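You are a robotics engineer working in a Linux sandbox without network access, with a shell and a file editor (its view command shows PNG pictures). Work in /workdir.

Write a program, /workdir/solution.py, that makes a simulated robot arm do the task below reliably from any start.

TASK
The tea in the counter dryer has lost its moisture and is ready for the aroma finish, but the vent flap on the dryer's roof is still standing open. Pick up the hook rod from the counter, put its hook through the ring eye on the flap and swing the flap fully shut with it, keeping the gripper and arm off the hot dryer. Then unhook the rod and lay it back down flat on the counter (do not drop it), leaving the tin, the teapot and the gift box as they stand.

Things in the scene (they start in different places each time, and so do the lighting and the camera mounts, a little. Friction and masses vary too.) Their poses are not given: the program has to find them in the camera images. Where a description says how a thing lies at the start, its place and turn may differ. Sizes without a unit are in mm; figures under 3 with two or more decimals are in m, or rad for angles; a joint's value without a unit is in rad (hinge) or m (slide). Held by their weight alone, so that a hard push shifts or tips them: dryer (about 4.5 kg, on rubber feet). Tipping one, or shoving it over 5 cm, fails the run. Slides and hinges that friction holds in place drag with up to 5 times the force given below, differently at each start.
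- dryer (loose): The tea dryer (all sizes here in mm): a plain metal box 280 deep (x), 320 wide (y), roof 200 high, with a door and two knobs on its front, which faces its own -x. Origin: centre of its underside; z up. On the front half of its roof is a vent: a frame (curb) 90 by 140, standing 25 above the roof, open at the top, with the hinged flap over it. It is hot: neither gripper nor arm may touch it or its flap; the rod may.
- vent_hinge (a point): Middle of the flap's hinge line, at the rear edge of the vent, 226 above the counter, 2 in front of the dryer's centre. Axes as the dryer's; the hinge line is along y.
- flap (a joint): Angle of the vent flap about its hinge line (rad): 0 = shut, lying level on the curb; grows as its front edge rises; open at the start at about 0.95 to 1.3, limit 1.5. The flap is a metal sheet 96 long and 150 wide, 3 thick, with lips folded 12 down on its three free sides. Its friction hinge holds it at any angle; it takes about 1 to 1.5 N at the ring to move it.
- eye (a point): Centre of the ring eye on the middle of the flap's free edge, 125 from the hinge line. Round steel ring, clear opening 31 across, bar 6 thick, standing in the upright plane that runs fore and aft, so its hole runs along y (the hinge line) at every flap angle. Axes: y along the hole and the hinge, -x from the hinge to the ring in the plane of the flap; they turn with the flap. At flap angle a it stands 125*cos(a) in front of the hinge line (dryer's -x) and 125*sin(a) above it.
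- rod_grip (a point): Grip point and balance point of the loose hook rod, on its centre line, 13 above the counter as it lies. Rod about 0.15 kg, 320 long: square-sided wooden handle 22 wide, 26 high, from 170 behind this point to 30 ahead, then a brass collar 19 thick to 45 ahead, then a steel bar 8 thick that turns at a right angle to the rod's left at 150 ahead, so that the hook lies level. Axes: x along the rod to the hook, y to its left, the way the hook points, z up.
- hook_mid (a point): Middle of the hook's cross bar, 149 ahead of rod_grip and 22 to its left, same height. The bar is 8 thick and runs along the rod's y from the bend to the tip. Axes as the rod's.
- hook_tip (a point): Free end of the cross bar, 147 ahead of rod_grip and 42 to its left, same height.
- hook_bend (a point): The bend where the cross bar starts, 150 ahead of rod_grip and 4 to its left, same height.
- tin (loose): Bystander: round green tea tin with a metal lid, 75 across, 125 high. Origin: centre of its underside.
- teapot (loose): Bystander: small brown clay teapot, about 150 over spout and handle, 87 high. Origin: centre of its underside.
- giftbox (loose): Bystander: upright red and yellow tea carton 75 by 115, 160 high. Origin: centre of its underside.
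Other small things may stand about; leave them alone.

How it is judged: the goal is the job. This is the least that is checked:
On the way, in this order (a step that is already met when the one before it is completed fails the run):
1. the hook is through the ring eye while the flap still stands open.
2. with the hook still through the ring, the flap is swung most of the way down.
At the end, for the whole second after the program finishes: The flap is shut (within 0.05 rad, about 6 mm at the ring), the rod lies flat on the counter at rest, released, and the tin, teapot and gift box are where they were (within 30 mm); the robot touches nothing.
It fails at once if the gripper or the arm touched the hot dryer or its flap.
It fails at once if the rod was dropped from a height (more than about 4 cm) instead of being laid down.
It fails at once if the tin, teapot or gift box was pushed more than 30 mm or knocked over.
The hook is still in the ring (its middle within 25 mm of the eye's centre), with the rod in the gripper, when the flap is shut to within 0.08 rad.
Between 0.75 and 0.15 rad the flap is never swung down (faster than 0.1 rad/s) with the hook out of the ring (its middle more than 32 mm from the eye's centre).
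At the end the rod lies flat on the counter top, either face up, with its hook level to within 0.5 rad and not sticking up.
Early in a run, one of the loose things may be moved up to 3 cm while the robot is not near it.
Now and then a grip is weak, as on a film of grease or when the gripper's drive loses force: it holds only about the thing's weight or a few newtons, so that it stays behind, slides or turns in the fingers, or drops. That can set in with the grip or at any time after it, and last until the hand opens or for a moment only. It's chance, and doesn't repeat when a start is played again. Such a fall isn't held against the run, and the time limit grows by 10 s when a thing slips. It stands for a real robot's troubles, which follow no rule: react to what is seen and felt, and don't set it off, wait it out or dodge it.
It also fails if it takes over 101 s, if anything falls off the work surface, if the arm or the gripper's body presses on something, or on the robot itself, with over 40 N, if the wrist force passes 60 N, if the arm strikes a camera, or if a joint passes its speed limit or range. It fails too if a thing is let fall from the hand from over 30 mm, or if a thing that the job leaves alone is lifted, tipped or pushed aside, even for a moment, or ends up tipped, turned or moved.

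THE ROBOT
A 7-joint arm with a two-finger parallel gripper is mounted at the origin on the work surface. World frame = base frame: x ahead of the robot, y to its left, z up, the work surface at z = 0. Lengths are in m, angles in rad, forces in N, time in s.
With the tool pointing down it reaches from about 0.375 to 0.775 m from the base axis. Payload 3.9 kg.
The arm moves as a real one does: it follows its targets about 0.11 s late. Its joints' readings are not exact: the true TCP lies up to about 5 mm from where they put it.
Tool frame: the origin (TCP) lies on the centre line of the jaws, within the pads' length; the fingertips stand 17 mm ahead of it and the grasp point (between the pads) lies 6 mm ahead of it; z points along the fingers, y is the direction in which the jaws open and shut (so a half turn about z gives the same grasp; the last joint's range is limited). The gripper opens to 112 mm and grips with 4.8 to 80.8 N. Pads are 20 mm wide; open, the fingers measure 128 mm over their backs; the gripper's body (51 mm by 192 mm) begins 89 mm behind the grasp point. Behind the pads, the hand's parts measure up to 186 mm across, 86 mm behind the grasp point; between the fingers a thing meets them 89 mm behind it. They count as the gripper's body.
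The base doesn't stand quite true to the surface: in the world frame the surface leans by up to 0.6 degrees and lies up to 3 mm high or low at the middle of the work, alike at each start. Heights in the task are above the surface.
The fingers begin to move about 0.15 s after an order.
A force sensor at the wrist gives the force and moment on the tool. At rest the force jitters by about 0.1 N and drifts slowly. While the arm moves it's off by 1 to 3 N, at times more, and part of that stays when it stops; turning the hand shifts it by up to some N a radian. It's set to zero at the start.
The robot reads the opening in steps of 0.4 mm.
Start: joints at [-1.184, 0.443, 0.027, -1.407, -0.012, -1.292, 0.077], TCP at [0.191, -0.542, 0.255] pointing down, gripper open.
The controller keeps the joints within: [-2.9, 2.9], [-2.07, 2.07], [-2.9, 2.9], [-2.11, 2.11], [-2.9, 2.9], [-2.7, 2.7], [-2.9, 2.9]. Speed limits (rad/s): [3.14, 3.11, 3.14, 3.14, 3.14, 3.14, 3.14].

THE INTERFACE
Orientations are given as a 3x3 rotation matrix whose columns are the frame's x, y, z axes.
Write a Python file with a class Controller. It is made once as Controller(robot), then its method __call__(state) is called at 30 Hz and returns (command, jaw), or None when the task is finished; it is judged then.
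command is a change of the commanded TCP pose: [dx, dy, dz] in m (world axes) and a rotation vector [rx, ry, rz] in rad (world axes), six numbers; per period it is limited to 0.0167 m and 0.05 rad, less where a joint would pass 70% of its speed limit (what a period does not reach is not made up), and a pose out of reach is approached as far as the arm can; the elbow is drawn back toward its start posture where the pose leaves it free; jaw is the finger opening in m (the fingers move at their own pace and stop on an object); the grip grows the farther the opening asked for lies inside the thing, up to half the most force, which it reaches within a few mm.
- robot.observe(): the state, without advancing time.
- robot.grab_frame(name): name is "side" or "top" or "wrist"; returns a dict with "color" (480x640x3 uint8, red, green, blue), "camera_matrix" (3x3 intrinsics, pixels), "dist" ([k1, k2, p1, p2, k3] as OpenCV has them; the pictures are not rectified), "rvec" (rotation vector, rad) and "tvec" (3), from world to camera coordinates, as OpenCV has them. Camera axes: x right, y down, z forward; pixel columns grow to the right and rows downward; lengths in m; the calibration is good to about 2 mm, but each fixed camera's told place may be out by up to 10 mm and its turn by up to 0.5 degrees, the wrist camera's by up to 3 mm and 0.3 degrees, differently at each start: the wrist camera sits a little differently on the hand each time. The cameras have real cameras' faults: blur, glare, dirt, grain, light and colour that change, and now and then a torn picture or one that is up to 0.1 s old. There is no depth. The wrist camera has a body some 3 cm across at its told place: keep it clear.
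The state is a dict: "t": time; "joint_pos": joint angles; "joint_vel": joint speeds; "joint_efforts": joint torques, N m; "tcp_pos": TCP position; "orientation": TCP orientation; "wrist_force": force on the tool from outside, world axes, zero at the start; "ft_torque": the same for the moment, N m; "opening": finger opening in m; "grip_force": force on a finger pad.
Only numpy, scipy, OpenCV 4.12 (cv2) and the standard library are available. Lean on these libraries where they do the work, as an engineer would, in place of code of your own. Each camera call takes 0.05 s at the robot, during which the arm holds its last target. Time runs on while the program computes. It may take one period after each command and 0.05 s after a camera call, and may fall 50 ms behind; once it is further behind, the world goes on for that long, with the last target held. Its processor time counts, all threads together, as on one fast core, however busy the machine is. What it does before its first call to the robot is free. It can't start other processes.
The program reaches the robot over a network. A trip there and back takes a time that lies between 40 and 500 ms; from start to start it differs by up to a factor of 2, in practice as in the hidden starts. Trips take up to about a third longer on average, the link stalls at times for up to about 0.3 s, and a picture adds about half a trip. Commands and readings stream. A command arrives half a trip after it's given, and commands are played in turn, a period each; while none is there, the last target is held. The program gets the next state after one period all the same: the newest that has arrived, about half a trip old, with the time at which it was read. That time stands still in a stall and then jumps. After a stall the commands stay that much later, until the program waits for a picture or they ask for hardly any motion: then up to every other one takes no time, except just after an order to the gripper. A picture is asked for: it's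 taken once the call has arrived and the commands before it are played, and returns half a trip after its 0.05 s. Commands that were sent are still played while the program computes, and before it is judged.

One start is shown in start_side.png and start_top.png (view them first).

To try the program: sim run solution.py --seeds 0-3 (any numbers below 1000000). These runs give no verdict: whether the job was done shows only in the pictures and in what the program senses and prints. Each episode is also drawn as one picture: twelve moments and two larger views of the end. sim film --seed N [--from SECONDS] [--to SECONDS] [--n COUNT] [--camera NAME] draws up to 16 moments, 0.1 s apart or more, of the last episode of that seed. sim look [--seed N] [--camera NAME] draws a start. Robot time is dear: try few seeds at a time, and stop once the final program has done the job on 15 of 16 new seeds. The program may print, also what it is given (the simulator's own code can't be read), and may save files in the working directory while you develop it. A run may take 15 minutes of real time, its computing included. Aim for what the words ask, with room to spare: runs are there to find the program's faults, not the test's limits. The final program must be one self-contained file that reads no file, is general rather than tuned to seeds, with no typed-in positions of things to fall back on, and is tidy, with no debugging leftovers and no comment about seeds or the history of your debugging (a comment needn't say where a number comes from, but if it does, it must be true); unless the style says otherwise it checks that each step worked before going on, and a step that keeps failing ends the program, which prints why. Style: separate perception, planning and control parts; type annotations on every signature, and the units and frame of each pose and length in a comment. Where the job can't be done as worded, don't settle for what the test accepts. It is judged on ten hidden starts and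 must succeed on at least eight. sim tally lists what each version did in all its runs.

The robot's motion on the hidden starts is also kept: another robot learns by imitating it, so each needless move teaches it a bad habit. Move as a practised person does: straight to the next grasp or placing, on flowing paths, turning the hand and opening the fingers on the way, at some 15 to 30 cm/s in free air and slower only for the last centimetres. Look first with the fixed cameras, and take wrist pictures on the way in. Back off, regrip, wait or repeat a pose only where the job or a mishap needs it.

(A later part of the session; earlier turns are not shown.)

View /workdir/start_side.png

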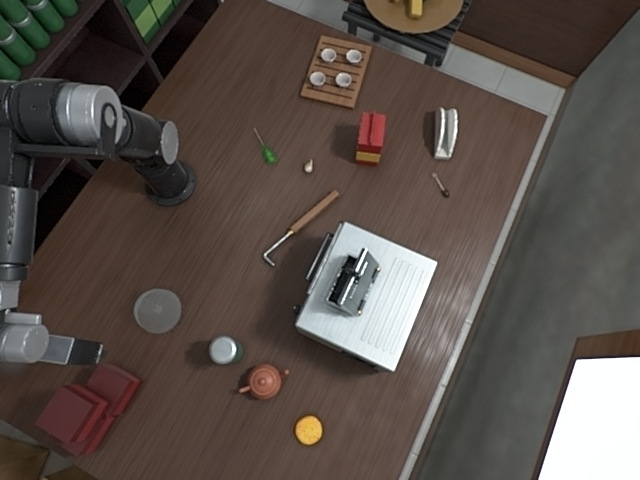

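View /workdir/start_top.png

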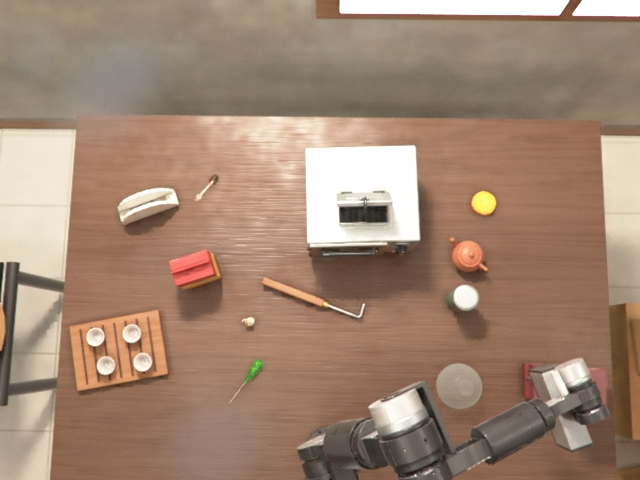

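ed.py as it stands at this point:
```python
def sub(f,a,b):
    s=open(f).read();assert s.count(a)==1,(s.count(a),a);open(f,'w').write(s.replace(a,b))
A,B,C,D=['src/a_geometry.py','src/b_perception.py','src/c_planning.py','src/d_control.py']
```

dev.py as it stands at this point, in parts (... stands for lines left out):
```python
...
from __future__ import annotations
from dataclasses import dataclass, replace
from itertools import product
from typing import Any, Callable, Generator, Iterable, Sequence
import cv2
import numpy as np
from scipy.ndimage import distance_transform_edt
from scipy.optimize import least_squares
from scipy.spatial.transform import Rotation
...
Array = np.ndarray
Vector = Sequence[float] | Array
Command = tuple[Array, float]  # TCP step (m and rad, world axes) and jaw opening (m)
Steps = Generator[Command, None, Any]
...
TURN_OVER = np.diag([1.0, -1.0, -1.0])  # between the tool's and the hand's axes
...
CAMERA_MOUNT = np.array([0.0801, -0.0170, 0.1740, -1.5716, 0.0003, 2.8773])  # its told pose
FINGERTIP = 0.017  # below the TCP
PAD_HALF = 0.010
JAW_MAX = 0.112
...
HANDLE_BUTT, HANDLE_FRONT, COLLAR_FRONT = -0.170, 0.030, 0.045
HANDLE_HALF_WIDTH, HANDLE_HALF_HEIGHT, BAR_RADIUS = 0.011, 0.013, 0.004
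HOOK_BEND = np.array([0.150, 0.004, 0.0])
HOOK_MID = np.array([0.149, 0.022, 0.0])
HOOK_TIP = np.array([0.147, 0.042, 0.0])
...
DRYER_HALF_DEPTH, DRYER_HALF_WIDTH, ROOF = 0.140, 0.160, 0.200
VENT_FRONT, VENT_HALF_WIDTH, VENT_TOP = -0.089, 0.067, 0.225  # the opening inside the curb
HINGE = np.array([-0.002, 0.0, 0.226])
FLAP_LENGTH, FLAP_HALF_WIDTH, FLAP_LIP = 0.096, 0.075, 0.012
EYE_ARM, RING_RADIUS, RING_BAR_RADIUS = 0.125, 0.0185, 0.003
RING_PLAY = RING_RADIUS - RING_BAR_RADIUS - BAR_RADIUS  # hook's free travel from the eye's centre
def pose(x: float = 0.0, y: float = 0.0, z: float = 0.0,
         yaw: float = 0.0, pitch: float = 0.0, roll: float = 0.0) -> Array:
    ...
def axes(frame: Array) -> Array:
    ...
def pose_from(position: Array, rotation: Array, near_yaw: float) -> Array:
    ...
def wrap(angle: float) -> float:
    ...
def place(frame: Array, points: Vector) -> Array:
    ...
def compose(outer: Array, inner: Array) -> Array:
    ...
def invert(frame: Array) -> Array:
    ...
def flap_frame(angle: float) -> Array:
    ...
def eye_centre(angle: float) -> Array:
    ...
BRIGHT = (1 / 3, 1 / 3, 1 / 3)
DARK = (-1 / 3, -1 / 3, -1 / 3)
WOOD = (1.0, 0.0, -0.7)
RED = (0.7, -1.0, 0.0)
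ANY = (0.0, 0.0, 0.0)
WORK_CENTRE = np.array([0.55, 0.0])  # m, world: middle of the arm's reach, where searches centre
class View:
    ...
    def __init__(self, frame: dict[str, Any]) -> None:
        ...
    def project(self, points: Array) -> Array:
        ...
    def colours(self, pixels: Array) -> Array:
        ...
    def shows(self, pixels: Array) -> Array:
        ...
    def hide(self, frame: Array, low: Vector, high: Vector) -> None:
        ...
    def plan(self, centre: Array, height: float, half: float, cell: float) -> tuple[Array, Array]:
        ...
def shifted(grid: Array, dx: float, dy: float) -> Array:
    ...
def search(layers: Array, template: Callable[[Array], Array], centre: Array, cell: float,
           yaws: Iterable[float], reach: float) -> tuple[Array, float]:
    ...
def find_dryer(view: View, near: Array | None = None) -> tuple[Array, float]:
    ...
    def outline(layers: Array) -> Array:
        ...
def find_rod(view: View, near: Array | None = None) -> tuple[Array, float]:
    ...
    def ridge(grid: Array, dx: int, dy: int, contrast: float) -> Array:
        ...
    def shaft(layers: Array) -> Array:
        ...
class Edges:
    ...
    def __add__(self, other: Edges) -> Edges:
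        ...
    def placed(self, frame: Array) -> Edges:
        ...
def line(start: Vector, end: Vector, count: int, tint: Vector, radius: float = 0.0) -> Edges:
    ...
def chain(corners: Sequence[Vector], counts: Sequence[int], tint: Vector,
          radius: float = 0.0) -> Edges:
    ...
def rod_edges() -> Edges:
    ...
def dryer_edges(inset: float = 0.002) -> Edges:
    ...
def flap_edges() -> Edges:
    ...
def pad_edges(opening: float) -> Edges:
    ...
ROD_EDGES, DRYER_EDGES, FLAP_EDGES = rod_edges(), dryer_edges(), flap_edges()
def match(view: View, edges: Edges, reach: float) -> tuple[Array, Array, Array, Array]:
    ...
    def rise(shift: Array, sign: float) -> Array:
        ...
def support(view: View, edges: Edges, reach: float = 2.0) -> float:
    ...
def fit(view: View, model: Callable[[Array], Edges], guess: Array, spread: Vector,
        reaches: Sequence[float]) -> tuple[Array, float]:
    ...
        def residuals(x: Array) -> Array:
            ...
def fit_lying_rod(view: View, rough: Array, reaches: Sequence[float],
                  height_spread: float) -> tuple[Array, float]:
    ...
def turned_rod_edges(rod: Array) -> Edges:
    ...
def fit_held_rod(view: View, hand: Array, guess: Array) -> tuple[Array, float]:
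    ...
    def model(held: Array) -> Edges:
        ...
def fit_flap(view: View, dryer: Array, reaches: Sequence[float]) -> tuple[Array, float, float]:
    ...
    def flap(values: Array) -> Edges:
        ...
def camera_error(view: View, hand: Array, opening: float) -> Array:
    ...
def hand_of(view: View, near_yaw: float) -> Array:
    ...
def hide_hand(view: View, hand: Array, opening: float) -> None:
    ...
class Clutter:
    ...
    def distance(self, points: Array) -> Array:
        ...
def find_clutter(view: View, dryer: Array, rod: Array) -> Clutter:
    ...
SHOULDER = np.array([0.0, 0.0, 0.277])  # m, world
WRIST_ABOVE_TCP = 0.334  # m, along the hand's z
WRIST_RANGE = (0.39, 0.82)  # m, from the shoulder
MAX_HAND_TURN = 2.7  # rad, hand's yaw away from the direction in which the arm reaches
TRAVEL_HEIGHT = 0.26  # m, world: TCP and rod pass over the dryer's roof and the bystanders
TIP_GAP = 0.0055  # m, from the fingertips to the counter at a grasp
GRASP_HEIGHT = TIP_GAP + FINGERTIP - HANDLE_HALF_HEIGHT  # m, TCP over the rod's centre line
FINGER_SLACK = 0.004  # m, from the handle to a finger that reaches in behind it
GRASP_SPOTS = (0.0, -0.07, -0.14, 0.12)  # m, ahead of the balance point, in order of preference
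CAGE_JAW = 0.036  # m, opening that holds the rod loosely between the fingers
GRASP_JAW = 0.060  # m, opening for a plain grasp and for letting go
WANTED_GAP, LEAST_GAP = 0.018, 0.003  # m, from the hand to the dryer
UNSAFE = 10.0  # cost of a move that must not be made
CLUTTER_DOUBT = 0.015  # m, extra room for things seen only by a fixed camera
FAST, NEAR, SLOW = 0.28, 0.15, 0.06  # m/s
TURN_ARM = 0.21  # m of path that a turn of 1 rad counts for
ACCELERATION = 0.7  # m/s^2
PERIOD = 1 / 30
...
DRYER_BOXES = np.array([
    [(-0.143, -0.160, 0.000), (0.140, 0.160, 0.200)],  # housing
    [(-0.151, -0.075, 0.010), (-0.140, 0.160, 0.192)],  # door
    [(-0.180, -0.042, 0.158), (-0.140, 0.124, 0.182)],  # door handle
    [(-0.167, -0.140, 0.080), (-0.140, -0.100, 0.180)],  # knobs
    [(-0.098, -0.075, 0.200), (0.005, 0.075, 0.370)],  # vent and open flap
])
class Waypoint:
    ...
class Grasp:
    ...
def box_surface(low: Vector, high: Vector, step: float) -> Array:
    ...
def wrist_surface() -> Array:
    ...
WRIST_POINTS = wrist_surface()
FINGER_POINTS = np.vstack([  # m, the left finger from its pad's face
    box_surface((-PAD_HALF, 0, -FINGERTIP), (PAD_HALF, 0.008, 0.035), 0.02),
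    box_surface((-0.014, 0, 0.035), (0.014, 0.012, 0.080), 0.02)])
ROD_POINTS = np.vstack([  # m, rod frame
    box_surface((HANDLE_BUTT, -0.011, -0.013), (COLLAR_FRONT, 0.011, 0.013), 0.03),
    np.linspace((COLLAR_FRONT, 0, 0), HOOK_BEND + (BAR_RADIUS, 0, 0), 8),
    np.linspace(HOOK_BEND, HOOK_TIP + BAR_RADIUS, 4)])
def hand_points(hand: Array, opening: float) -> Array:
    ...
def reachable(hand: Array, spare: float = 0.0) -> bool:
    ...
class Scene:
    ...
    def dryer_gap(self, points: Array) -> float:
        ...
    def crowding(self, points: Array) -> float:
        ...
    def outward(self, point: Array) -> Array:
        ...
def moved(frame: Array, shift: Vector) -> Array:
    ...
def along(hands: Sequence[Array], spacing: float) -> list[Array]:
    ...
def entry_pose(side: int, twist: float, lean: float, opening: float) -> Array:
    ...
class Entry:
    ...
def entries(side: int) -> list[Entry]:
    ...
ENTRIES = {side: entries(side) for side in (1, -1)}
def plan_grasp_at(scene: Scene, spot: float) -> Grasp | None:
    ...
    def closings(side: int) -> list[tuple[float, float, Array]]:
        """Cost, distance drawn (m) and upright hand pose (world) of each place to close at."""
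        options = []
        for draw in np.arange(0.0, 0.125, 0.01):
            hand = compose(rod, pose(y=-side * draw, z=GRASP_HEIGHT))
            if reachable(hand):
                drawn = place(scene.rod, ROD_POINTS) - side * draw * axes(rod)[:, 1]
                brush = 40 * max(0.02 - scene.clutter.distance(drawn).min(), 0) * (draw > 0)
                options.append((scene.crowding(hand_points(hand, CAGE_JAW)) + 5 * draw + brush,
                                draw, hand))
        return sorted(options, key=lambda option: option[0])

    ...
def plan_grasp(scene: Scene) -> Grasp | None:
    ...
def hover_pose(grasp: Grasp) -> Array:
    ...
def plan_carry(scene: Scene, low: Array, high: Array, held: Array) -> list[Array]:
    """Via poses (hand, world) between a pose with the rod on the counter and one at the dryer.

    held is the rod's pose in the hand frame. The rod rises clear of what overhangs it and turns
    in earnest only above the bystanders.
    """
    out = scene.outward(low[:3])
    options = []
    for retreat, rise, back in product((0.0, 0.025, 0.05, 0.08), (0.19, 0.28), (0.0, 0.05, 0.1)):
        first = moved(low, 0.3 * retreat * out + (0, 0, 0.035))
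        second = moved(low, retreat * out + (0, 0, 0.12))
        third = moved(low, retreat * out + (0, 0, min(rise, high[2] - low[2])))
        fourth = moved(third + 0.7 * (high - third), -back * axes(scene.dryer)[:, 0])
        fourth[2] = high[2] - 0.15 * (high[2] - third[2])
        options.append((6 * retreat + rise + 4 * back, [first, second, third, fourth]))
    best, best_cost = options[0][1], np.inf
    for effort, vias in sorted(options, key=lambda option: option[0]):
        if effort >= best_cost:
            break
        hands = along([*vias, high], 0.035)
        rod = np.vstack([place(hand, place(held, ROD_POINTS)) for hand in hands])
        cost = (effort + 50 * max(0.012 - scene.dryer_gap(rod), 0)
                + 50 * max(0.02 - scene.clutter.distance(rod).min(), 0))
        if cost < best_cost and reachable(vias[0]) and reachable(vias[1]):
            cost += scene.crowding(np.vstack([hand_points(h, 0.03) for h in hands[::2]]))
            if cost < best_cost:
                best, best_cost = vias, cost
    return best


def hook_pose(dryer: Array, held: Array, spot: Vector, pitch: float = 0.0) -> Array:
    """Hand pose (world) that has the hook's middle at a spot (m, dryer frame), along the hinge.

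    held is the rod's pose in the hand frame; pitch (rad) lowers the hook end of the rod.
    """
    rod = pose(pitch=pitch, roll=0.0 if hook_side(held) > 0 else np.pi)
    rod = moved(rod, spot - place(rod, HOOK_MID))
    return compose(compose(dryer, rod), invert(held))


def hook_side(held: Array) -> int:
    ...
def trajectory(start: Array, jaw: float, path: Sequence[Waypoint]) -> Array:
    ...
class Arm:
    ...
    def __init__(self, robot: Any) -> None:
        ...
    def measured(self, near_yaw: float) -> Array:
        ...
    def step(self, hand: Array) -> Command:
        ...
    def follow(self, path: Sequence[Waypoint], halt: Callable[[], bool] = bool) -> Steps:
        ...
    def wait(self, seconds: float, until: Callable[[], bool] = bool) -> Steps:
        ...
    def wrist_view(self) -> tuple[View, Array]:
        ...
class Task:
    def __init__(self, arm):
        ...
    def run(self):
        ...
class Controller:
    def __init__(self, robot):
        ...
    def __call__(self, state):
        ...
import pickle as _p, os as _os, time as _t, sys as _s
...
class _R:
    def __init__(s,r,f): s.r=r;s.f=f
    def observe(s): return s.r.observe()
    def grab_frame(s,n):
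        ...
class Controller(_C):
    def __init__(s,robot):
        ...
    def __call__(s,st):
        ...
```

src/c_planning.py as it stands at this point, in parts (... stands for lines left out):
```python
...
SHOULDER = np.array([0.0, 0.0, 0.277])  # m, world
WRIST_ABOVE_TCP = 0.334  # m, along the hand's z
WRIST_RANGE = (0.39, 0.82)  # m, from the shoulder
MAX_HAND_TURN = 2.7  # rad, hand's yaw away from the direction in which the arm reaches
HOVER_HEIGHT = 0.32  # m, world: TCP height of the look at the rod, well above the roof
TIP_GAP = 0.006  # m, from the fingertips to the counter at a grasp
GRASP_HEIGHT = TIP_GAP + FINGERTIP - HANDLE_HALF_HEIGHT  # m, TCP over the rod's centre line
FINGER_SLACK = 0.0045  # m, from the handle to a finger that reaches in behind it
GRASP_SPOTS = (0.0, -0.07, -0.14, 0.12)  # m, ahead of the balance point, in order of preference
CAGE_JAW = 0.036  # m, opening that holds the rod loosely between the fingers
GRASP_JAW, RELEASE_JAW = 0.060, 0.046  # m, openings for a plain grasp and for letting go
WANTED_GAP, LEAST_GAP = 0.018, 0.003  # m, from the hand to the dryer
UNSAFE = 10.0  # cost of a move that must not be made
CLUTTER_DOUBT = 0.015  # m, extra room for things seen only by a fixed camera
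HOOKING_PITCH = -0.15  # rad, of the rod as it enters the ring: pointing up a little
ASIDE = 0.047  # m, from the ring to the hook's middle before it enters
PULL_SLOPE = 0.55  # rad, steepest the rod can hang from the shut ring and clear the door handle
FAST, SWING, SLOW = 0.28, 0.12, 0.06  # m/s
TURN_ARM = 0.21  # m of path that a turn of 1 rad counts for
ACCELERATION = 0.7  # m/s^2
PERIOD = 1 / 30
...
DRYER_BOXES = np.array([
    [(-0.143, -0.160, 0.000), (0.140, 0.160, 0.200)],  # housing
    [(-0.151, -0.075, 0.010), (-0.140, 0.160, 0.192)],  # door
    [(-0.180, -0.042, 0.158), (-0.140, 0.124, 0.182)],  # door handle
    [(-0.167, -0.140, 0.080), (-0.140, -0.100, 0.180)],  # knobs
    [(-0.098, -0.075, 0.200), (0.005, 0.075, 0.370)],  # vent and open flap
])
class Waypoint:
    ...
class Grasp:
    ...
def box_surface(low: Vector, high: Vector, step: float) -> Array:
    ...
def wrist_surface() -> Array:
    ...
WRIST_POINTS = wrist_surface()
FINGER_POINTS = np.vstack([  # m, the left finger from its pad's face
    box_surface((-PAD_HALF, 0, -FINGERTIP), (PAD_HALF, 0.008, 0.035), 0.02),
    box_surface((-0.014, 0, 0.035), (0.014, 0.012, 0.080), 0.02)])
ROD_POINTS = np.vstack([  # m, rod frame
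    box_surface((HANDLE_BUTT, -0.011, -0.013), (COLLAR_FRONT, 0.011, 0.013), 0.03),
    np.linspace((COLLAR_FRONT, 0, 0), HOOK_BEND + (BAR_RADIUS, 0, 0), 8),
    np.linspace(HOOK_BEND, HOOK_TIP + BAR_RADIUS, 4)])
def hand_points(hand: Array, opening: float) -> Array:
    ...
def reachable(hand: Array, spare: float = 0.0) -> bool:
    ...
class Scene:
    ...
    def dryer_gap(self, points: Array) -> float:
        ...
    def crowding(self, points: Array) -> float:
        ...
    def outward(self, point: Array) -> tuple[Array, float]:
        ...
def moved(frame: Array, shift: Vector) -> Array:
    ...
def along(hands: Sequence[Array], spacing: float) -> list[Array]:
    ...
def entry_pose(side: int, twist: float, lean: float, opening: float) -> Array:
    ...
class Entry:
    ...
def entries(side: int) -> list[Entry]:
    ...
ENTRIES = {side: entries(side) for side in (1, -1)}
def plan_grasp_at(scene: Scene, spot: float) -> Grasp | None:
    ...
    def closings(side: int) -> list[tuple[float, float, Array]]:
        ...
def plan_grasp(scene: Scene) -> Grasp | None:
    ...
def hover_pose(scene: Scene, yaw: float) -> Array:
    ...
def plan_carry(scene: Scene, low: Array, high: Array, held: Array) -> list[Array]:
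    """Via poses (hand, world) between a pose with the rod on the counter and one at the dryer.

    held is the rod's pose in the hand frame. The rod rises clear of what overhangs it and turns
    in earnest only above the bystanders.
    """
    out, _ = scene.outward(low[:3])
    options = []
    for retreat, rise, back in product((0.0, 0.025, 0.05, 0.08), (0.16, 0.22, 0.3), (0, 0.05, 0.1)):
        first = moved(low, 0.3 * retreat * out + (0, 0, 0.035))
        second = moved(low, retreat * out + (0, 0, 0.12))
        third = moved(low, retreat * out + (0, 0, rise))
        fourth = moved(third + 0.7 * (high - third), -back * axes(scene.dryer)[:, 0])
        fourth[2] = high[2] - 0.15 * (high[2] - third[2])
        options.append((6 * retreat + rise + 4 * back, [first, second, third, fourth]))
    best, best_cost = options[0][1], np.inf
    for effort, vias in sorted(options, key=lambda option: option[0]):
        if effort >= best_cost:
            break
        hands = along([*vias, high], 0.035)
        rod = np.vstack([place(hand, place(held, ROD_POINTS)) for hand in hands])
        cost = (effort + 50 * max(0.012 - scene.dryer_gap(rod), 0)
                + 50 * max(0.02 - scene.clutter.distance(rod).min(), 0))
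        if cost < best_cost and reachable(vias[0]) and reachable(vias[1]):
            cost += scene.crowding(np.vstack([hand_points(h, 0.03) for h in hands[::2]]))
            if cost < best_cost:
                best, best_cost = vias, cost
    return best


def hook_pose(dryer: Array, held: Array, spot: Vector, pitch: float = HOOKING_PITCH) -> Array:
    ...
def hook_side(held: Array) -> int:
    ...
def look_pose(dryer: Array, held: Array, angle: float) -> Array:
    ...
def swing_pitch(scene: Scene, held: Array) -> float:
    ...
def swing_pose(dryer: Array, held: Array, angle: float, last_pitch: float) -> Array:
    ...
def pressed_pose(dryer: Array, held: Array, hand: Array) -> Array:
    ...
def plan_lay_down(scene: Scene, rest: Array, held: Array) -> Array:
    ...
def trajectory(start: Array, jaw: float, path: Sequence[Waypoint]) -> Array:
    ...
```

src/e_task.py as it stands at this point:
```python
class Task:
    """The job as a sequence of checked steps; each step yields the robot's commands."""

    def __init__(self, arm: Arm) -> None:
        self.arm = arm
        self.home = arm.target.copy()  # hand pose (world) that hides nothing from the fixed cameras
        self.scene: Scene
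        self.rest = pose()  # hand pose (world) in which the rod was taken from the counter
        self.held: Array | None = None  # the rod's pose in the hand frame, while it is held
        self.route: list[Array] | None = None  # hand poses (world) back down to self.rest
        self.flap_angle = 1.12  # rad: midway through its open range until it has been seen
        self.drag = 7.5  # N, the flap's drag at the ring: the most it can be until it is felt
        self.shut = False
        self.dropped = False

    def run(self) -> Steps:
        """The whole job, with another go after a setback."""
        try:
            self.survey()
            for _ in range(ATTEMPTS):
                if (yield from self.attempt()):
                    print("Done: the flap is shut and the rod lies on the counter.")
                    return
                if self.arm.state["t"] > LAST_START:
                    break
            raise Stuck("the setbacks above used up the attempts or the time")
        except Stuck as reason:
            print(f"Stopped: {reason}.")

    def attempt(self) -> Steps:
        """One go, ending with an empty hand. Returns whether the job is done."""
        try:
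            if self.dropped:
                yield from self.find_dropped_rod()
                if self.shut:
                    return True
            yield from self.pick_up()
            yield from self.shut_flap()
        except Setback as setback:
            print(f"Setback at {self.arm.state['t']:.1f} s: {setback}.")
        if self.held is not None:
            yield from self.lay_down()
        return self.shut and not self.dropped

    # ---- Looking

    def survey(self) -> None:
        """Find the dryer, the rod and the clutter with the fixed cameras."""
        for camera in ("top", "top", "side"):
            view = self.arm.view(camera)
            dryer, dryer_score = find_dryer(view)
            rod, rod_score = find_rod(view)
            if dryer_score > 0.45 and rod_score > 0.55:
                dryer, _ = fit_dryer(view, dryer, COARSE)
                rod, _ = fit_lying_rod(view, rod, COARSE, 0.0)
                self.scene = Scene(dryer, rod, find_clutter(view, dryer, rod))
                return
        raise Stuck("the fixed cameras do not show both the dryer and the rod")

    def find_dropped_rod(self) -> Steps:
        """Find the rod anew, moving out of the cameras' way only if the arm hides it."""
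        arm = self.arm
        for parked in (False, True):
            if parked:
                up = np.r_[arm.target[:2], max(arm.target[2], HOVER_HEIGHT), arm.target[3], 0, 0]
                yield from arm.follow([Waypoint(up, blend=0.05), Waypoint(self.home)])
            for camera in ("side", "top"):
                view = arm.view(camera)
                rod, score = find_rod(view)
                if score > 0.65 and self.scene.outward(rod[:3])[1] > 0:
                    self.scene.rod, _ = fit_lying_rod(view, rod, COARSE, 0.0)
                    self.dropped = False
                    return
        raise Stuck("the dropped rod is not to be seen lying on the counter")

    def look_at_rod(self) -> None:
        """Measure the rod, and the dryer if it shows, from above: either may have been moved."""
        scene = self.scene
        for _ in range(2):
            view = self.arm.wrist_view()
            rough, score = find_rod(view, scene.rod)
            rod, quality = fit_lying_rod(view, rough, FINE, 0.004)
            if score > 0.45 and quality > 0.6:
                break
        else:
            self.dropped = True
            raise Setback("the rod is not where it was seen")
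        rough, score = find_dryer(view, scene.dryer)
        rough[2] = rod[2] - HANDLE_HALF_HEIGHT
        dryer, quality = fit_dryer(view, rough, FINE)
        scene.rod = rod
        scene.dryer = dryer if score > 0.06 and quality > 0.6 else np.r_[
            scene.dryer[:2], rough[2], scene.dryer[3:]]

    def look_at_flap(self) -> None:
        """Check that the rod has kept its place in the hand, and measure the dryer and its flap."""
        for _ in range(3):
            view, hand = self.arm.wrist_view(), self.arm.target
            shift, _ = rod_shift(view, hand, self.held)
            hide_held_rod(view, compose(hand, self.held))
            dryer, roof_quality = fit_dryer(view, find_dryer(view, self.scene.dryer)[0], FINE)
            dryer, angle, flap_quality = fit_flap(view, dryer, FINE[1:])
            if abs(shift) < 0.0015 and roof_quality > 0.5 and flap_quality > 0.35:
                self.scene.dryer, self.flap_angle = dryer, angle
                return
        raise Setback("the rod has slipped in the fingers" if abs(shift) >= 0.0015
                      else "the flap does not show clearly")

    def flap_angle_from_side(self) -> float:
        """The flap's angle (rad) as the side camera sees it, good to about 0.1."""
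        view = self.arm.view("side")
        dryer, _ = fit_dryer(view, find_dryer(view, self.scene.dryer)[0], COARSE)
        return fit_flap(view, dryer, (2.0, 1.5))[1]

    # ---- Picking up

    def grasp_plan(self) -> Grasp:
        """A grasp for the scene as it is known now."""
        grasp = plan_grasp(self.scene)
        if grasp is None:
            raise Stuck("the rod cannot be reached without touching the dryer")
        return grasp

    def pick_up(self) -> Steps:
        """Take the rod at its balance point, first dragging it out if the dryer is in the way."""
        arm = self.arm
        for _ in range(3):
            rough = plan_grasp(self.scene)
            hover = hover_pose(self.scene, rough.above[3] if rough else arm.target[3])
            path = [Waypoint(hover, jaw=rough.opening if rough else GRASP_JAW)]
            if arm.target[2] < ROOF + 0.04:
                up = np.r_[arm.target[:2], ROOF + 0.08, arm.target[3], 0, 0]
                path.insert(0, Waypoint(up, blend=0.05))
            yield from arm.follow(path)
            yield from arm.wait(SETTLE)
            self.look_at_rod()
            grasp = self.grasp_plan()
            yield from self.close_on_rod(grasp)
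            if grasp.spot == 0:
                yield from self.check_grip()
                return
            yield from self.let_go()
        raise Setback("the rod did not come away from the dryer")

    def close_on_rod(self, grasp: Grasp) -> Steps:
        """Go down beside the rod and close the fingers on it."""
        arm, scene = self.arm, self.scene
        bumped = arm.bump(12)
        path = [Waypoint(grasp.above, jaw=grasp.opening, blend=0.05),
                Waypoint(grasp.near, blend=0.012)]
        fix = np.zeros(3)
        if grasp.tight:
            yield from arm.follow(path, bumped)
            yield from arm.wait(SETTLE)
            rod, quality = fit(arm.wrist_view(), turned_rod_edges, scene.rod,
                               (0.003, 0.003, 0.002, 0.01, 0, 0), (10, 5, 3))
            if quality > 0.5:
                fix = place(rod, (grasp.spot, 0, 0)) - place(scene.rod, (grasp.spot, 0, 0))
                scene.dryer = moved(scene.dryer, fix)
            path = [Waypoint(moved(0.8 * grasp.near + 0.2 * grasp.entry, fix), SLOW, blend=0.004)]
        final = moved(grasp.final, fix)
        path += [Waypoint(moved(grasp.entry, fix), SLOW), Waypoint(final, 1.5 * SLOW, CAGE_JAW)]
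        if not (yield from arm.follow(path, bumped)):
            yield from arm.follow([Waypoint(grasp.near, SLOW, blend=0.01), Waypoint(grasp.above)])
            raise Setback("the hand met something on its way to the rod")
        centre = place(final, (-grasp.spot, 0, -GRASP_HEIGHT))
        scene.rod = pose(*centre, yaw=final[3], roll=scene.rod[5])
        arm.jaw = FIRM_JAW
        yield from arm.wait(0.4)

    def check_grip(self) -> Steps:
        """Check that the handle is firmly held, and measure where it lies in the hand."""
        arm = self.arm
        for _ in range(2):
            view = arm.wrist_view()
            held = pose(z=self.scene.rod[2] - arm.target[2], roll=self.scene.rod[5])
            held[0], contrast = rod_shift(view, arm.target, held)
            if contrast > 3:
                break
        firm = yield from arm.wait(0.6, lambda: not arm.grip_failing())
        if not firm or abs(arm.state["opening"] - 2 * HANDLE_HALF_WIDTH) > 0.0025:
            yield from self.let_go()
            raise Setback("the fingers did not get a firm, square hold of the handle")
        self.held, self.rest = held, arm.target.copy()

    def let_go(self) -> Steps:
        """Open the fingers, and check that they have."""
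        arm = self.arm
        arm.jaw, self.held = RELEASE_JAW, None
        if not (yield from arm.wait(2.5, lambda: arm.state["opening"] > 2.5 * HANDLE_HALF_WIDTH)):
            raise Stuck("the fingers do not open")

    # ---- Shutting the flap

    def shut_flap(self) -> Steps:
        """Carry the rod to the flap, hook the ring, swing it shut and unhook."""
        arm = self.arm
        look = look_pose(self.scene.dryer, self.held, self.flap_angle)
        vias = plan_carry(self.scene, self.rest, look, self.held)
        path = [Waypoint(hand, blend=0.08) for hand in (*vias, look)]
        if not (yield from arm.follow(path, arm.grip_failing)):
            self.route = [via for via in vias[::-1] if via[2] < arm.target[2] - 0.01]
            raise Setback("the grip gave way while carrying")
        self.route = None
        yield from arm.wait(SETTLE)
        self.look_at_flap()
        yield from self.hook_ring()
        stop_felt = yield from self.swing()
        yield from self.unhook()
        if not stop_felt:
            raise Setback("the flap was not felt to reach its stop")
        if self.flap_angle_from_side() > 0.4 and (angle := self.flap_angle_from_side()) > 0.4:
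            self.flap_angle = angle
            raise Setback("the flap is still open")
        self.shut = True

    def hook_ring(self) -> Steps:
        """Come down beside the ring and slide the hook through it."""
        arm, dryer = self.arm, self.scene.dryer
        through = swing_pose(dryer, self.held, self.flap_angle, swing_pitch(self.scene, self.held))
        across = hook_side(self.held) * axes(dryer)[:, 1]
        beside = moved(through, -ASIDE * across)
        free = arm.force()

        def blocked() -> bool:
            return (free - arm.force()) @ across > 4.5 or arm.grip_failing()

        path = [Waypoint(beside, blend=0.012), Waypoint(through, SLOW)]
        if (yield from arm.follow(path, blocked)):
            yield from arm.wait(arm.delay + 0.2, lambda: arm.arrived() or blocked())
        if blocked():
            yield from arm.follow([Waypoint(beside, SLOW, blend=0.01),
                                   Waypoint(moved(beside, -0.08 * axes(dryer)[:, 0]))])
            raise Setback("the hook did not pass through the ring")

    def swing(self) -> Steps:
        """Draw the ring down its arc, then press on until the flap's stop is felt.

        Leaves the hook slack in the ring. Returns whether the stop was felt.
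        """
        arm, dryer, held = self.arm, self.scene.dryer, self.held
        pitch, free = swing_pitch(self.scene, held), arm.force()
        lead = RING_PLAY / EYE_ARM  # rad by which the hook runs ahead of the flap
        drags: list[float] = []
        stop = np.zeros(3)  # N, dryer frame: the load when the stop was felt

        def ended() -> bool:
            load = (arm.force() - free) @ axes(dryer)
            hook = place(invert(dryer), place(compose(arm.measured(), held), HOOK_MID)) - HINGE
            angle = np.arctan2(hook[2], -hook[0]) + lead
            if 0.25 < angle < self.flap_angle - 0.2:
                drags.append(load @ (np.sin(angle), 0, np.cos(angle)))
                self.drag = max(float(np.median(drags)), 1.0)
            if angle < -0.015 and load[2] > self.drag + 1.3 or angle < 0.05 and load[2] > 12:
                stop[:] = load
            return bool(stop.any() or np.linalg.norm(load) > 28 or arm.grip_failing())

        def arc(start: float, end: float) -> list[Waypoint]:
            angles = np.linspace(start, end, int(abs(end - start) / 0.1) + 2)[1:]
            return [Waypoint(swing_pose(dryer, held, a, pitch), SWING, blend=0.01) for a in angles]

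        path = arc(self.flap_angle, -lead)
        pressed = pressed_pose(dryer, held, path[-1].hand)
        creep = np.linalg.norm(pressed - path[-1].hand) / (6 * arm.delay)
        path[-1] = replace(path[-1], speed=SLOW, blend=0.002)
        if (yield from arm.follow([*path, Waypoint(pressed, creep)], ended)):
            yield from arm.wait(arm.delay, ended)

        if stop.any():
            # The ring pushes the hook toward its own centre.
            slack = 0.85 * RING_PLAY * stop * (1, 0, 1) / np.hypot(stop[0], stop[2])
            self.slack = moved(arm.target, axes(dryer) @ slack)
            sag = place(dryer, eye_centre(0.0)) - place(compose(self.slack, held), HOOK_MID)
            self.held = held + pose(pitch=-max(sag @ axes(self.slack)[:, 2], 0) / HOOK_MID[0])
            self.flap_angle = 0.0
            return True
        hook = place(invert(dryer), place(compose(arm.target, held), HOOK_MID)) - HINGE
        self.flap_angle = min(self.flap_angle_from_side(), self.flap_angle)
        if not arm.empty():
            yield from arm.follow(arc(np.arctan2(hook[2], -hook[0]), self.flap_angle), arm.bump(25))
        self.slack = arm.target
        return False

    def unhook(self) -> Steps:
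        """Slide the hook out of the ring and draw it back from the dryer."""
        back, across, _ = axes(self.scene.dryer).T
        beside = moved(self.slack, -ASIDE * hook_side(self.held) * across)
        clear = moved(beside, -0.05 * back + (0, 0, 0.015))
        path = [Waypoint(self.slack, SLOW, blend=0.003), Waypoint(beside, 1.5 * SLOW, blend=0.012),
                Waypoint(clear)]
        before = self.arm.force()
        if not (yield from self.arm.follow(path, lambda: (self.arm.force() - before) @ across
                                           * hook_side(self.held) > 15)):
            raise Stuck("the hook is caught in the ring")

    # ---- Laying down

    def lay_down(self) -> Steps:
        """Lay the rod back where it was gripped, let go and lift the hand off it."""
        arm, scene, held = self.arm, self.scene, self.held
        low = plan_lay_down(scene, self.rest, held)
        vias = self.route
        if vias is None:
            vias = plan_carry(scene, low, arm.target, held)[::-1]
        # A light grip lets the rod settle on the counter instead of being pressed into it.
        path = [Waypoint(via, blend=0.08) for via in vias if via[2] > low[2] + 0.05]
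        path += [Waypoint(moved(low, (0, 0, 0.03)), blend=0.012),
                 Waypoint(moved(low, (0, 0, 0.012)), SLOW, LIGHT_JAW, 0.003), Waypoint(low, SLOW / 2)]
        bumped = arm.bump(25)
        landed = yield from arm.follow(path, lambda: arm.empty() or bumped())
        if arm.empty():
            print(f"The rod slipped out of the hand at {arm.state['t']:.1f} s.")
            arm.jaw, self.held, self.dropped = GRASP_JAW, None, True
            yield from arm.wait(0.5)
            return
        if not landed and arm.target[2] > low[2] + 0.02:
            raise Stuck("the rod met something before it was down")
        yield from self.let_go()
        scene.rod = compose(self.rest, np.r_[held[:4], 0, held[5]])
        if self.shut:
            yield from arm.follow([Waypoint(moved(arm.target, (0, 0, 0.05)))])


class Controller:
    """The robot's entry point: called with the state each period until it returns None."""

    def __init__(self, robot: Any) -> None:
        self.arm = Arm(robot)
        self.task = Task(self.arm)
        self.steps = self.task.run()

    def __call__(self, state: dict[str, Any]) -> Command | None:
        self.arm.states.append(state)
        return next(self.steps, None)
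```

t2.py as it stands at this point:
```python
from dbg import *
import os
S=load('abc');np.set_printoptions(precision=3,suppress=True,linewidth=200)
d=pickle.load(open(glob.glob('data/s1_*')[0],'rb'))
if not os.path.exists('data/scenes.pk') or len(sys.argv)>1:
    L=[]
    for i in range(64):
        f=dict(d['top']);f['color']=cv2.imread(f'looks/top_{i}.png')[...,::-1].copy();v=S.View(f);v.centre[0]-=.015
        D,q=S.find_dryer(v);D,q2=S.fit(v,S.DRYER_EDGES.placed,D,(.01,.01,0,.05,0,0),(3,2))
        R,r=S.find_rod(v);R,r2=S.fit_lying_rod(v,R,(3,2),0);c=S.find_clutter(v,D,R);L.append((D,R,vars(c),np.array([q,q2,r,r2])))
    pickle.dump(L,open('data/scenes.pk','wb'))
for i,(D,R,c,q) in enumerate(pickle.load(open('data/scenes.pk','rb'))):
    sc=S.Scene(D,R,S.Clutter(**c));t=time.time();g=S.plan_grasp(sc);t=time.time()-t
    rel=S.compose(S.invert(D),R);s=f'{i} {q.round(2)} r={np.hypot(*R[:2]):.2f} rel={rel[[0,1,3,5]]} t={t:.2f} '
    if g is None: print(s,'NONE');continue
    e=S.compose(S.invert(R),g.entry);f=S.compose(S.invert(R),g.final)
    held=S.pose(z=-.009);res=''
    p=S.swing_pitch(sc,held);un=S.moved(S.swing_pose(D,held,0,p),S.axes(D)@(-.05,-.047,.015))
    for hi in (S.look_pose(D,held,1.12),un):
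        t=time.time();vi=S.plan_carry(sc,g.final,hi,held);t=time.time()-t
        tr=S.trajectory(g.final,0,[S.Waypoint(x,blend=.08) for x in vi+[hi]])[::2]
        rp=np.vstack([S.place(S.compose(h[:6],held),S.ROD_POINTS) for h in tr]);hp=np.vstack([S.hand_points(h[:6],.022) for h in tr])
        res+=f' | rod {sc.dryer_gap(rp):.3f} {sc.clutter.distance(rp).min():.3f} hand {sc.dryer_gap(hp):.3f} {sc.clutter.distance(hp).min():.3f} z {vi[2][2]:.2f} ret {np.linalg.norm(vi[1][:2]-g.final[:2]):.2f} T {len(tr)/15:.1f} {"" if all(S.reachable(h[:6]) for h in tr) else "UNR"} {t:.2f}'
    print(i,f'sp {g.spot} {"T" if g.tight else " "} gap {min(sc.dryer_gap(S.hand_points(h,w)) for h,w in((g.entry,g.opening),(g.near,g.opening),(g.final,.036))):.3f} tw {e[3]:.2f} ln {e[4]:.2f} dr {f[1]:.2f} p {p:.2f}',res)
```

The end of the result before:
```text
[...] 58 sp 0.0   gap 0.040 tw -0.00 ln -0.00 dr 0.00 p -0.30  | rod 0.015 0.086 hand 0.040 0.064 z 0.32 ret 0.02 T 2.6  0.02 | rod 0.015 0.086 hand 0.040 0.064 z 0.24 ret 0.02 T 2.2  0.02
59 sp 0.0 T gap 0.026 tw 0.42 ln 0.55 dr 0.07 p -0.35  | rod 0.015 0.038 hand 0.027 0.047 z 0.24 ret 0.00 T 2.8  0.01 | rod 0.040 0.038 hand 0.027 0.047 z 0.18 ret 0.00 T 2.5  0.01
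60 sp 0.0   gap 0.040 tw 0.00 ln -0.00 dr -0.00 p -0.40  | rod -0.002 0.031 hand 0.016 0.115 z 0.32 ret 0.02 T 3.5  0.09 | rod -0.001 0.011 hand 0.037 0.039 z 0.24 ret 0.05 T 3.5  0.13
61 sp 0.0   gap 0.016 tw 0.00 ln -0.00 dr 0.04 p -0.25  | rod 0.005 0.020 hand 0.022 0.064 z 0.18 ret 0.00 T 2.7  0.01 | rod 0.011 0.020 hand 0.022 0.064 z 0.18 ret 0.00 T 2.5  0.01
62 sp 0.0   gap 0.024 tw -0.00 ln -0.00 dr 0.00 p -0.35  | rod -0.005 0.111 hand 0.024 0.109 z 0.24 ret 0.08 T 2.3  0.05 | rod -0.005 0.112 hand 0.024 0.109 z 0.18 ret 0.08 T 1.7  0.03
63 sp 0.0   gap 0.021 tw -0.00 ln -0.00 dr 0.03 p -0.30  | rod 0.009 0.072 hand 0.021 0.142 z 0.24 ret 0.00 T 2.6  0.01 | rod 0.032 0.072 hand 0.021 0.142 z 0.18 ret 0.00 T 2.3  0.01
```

```bash
cd /workdir; python3 - <<'E'
from ed import *
E_='src/e_task.py'
sub(C,'''        for draw in np.arange(0.0, 0.125, 0.01):
            hand = compose(rod, pose(y=-side * draw, z=GRASP_HEIGHT))
            if reachable(hand):
                drawn = place(scene.rod, ROD_POINTS) - side * draw * axes(rod)[:, 1]
                brush = 40 * max(0.02 - scene.clutter.distance(drawn).min(), 0) * (draw > 0)
                options.append((scene.crowding(hand_points(hand, CAGE_JAW)) + 5 * draw + brush,
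                                draw, hand))
''','''        for draw, slant in product(np.arange(0.0, 0.125, 0.01), (0.0, 0.4, -0.4)):
            shift = np.array([slant * draw, -side * draw, 0.0])
            hand = compose(rod, pose(*shift[:2], GRASP_HEIGHT))
            if (draw > 0.035 or not slant) and reachable(hand):
                drawn = place(scene.rod, ROD_POINTS) + axes(rod) @ shift
                brush = 60 * max(0.025 - scene.clutter.distance(drawn).min(), 0) * (draw > 0)
                crowding = scene.crowding(hand_points(hand, CAGE_JAW))
                options.append((crowding + brush + 5 * draw + 0.5 * abs(slant), draw, hand))
''')
sub(C,'''    for retreat, rise, back in product((0.0, 0.025, 0.05, 0.08), (0.16, 0.22, 0.3), (0, 0.05, 0.1)):
        first = moved(low, 0.3 * retreat * out + (0, 0, 0.035))
        second = moved(low, retreat * out + (0, 0, 0.12))
''','''    retreats = [(0.0, 0.0), (0.01, 0.03), (0.02, 0.06), (0.04, 0.06), (0.05, 0.085)]
    for (early, retreat), rise, back in product(retreats, (0.16, 0.22, 0.3, 0.38), (0, 0.06, 0.13)):
        first = moved(low, early * out + (0, 0, 0.035))
        second = moved(low, retreat * out + (0, 0, 0.12))
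''')
sub(C,"(6 * retreat + rise + 4 * back,","(3 * (early + retreat) + rise + 3 * back,")
sub(C,"hands = along([*vias, high], 0.035)","hands = along([*vias, high], 0.025)")
sub(C,"(effort + 50 * max(0.012 - scene.dryer_gap(rod), 0)","(effort + 70 * max(0.014 - scene.dryer_gap(rod), 0)")
sub(C,"def hook_pose(",'''def flowing(hands: Sequence[Array]) -> list[Waypoint]:
    """Waypoints through hand poses (world), their corners cut the wider the higher they are."""
    return [Waypoint(hand, blend=min(0.4 * hand[2], 0.08)) for hand in hands]


def hook_pose(''')
sub(E_,'''        path = [Waypoint(hand, blend=0.08) for hand in (*vias, look)]
        if not (yield from arm.follow(path, arm.grip_failing)):''','''        if not (yield from arm.follow(flowing([*vias, look]), arm.grip_failing)):''')
sub(E_,'''        path = [Waypoint(via, blend=0.08) for via in vias if via[2] > low[2] + 0.05]
        path += [Waypoint(moved(low, (0, 0, 0.03)), blend=0.012),
                 Waypoint(moved(low, (0, 0, 0.012)), SLOW, LIGHT_JAW, 0.003), Waypoint(low, SLOW / 2)]
''','''        path = [*flowing(vias), Waypoint(moved(low, (0, 0, 0.012)), 1.5 * SLOW, LIGHT_JAW, 0.005),
                Waypoint(low, 0.7 * SLOW)]
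''')
sub('t2.py',"[S.Waypoint(x,blend=.08) for x in vi+[hi]]","S.flowing(vi+[hi])")
s=open('devtail.py').read()+'''
def _tap(name,fmt):
    f=globals()[name]
    def g(*a,**k):
        r=f(*a,**k);t=fmt(r,a)
        if t is not None: print(' ',name,t)
        return r
    globals()[name]=g
_tap('find_dryer',lambda r,a:'%.2f'%r[1]);_tap('find_rod',lambda r,a:'%.2f'%r[1])
for _n in('fit_dryer','fit_lying_rod'):_tap(_n,lambda r,a:'%s %.2f'%(r[0][:4] if not r[0][5] else r[0],r[1]))
_tap('fit_flap',lambda r,a:'%s a=%.3f %.2f'%(r[0][:4],r[1],r[2]));_tap('rod_shift',lambda r,a:'%.4f %.0f'%r);_tap('camera_error',lambda r,a:str(r))
_tap('plan_grasp',lambda r,a:'None' if r is None else 'spot %s tight %s w %.3f entry %s final %s'%(r.spot,r.tight,r.opening,compose(invert(a[0].rod),r.entry)[3:5],compose(invert(a[0].rod),r.final)[:2]))
_tap('plan_lay_down',lambda r,a:'held %s lean %.2f'%(a[2],r[4]))
'''
open('devtail.py','w').write(s)
E
python3 t2.py | awk '/rod -/ || /rod [0-9.]* 0.0[01]/ || /UNR/|| /NONE/ || /hand 0.00/'
cat > mk.sh <<'E'
cat src/*.py > solution.py; cat solution.py devtail.py > dev.py
E
sh mk.sh; sim run dev.py --seeds 1-3 --film
```

```text
9 sp 0.0 T gap 0.007 tw -0.21 ln -0.40 dr 0.07 p -0.40  | rod 0.011 0.008 hand 0.022 0.064 z 0.24 ret 0.00 T 2.6  0.13 | rod 0.027 0.008 hand 0.022 0.064 z 0.18 ret 0.00 T 2.3  0.10
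17 sp 0.0   gap 0.036 tw 0.00 ln -0.00 dr 0.00 p -0.40  | rod -0.005 0.164 hand 0.036 0.158 z 0.32 ret 0.06 T 2.3  0.05 | rod -0.005 0.164 hand 0.036 0.158 z 0.18 ret 0.06 T 1.5  0.02
29 sp 0.0   gap 0.040 tw -0.00 ln -0.00 dr 0.00 p -0.20  | rod 0.039 0.013 hand 0.040 0.068 z 0.18 ret 0.06 T 2.7  0.03 | rod 0.029 0.013 hand 0.040 0.067 z 0.18 ret 0.06 T 2.5  0.03
44 sp 0.0   gap 0.040 tw 0.00 ln -0.00 dr 0.00 p -0.40  | rod 0.031 0.032 hand 0.040 0.064 z 0.40 ret 0.00 T 3.9  0.04 | rod 0.017 0.000 hand 0.040 0.064 z 0.24 ret 0.03 T 3.7  0.26
50 sp 0.0   gap 0.028 tw 0.00 ln -0.00 dr 0.00 p -0.40  | rod -0.004 0.049 hand 0.028 0.084 z 0.32 ret 0.06 T 2.5  0.07 | rod -0.004 0.049 hand 0.028 0.084 z 0.18 ret 0.06 T 1.9  0.04
60 sp 0.0   gap 0.040 tw 0.00 ln -0.00 dr -0.00 p -0.40  | rod -0.001 0.029 hand 0.035 0.114 z 0.40 ret 0.03 T 3.7  0.18 | rod -0.001 0.000 hand 0.040 0.036 z 0.24 ret 0.06 T 3.7  0.25
62 sp 0.0   gap 0.024 tw -0.00 ln -0.00 dr 0.00 p -0.35  | rod -0.005 0.112 hand 0.025 0.107 z 0.32 ret 0.06 T 2.4  0.07 | rod -0.005 0.112 hand 0.025 0.107 z 0.18 ret 0.06 T 1.7  0.03
seed 1: ran (25.46 s, 0.77 s of it while the program computed)
  peaks (forces smoothed over 0.04 s; joint_speed as a share of its limit): {'wrist_N': 49.91, 'joint_speed': 0.55}
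  printed:
    logs/2_13795.pk
      find_dryer 0.98
      find_rod 0.99
      fit_dryer [0.7095 0.1821 0.     0.2732] 0.99
      fit_lying_rod [0.4654 0.1356 0.013  1.8601] 0.95
      plan_grasp spot 0.0 tight True w 0.112 entry [0.21 0.55] final [-0.    0.05]
      camera_error [ 0.0014 -0.0024 -0.0022]
      find_rod 0.98
      fit_lying_rod [0.4685 0.099  0.0111 1.8523] 0.95
      find_dryer 0.23
      fit_dryer [ 0.7085  0.1599 -0.0019  0.2632] 0.76
      plan_grasp spot 0.0 tight True w 0.112 entry [0.21 0.55] final [0.   0.05]
      rod_shift -0.0182 17
      rod_shift 0.0003 26
      find_dryer 0.44
      fit_dryer [ 0.7225  0.1641 -0.0034  0.2697] 0.92
      fit_flap [ 0.722   0.1644 -0.004   0.2676] a=1.095 0.59
      find_dryer 0.93
      fit_dryer [ 0.7168  0.1582 -0.004   0.2709] 0.68
      fit_flap [ 0.7178  0.1585 -0.004   0.2687] a=0.027 0.68
      plan_lay_down held [-0.0182  0.     -0.0086  0.     -0.0723  0.    ] lean 0.07
    Done: the flap is shut and the rod lies on the counter.
seed 2: ran (27.16 s, 0.78 s of it while the program computed)
  peaks (forces smoothed over 0.04 s; joint_speed as a share of its limit): {'wrist_N': 9.58, 'joint_speed': 0.51}
  printed:
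    logs/1_13798.pk
      find_dryer 0.98
      find_rod 0.98
      fit_dryer [ 0.7543 -0.0282  0.     -0.245 ] 0.98
      fit_lying_rod [0.4719 0.1343 0.013  1.9503] 0.94
      plan_grasp spot 0.0 tight False w 0.060 entry [-0. -0.] final [0. 0.]
      camera_error [ 0.0024 -0.     -0.0003]
      find_rod 0.99
      fit_lying_rod [0.4631 0.1321 0.0111 1.9436] 0.95
      find_dryer 0.14
      fit_dryer [ 0.7413  0.     -0.0019 -0.2198] 0.60
      plan_grasp spot 0.0 tight False w 0.060 entry [ 0. -0.] final [0. 0.]
      rod_shift -0.0007 21
      rod_shift -0.0002 35
      find_dryer 0.48
      fit_dryer [ 0.7546 -0.0058 -0.0019 -0.2518] 0.96
      fit_flap [ 0.7542 -0.0056 -0.0022 -0.2527] a=0.316 0.28
      rod_shift -0.0002 35
      find_dryer 0.48
      fit_dryer [ 0.7546 -0.0057 -0.0019 -0.2516] 0.96
      fit_flap [ 0.7542 -0.0055 -0.0022 -0.2524] a=0.320 0.26
      rod_shift -0.0002 34
      find_dryer 0.48
      fit_dryer [ 0.7546 -0.0056 -0.0019 -0.2508] 0.96
      fit_flap [ 0.7542 -0.0055 -0.0021 -0.2527] a=1.102 0.52
      find_dryer 0.97
      fit_dryer [ 0.7625  0.0057 -0.0021 -0.2368] 0.61
      fit_flap [ 0.763   0.0057 -0.0021 -0.2374] a=-0.005 0.57
      plan_lay_down held [-0.0007  0.     -0.0094  0.     -0.1908  0.    ] lean 0.19
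    Done: the flap is shut and the rod lies on the counter.
seed 3: ran (21.82 s, 0.8 s of it while the program computed)
  peaks (forces smoothed over 0.04 s; joint_speed as a share of its limit): {'wrist_N': 10.13, 'joint_speed': 0.41}
  printed:
    logs/3_13797.pk
      find_dryer 0.98
      find_rod 0.96
      fit_dryer [0.7528 0.0224 0.     0.0484] 0.99
      fit_lying_rod [ 0.477  -0.0524  0.013  -0.9212] 0.91
      plan_grasp spot 0.0 tight False w 0.088 entry [ 0. -0.] final [-0.   -0.02]
      camera_error [ 0.0003 -0.0004 -0.0019]
      find_rod 0.98
      fit_lying_rod [ 0.4781 -0.0407  0.0127 -0.9295] 0.93
      find_dryer 0.22
      fit_dryer [ 0.7562  0.0293 -0.0003  0.0357] 0.97
      plan_grasp spot 0.0 tight False w 0.088 entry [ 0. -0.] final [ 0.   -0.02]
      rod_shift -0.0117 31
      rod_shift 0.0000 18
      find_dryer 0.53
      fit_dryer [ 0.7554  0.0299 -0.0003  0.0407] 0.96
      fit_flap [ 0.7548  0.0305 -0.0008  0.0435] a=1.267 0.70
      find_dryer 0.96
      fit_dryer [ 0.7553  0.0295 -0.0008  0.0504] 0.68
      fit_flap [ 0.7561  0.0289 -0.0008  0.0497] a=0.085 0.85
      plan_lay_down held [-0.0117  0.     -0.0096  0.     -0.0569  0.    ] lean 0.06
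    Done: the flap is shut and the rod lies on the counter.
seed 1 drawn, picture: /workdir/pics/film_10_1.png
seed 2 drawn, picture: /workdir/pics/film_10_2.png
seed 3 drawn, picture: /workdir/pics/film_10_3.png
3 run
```

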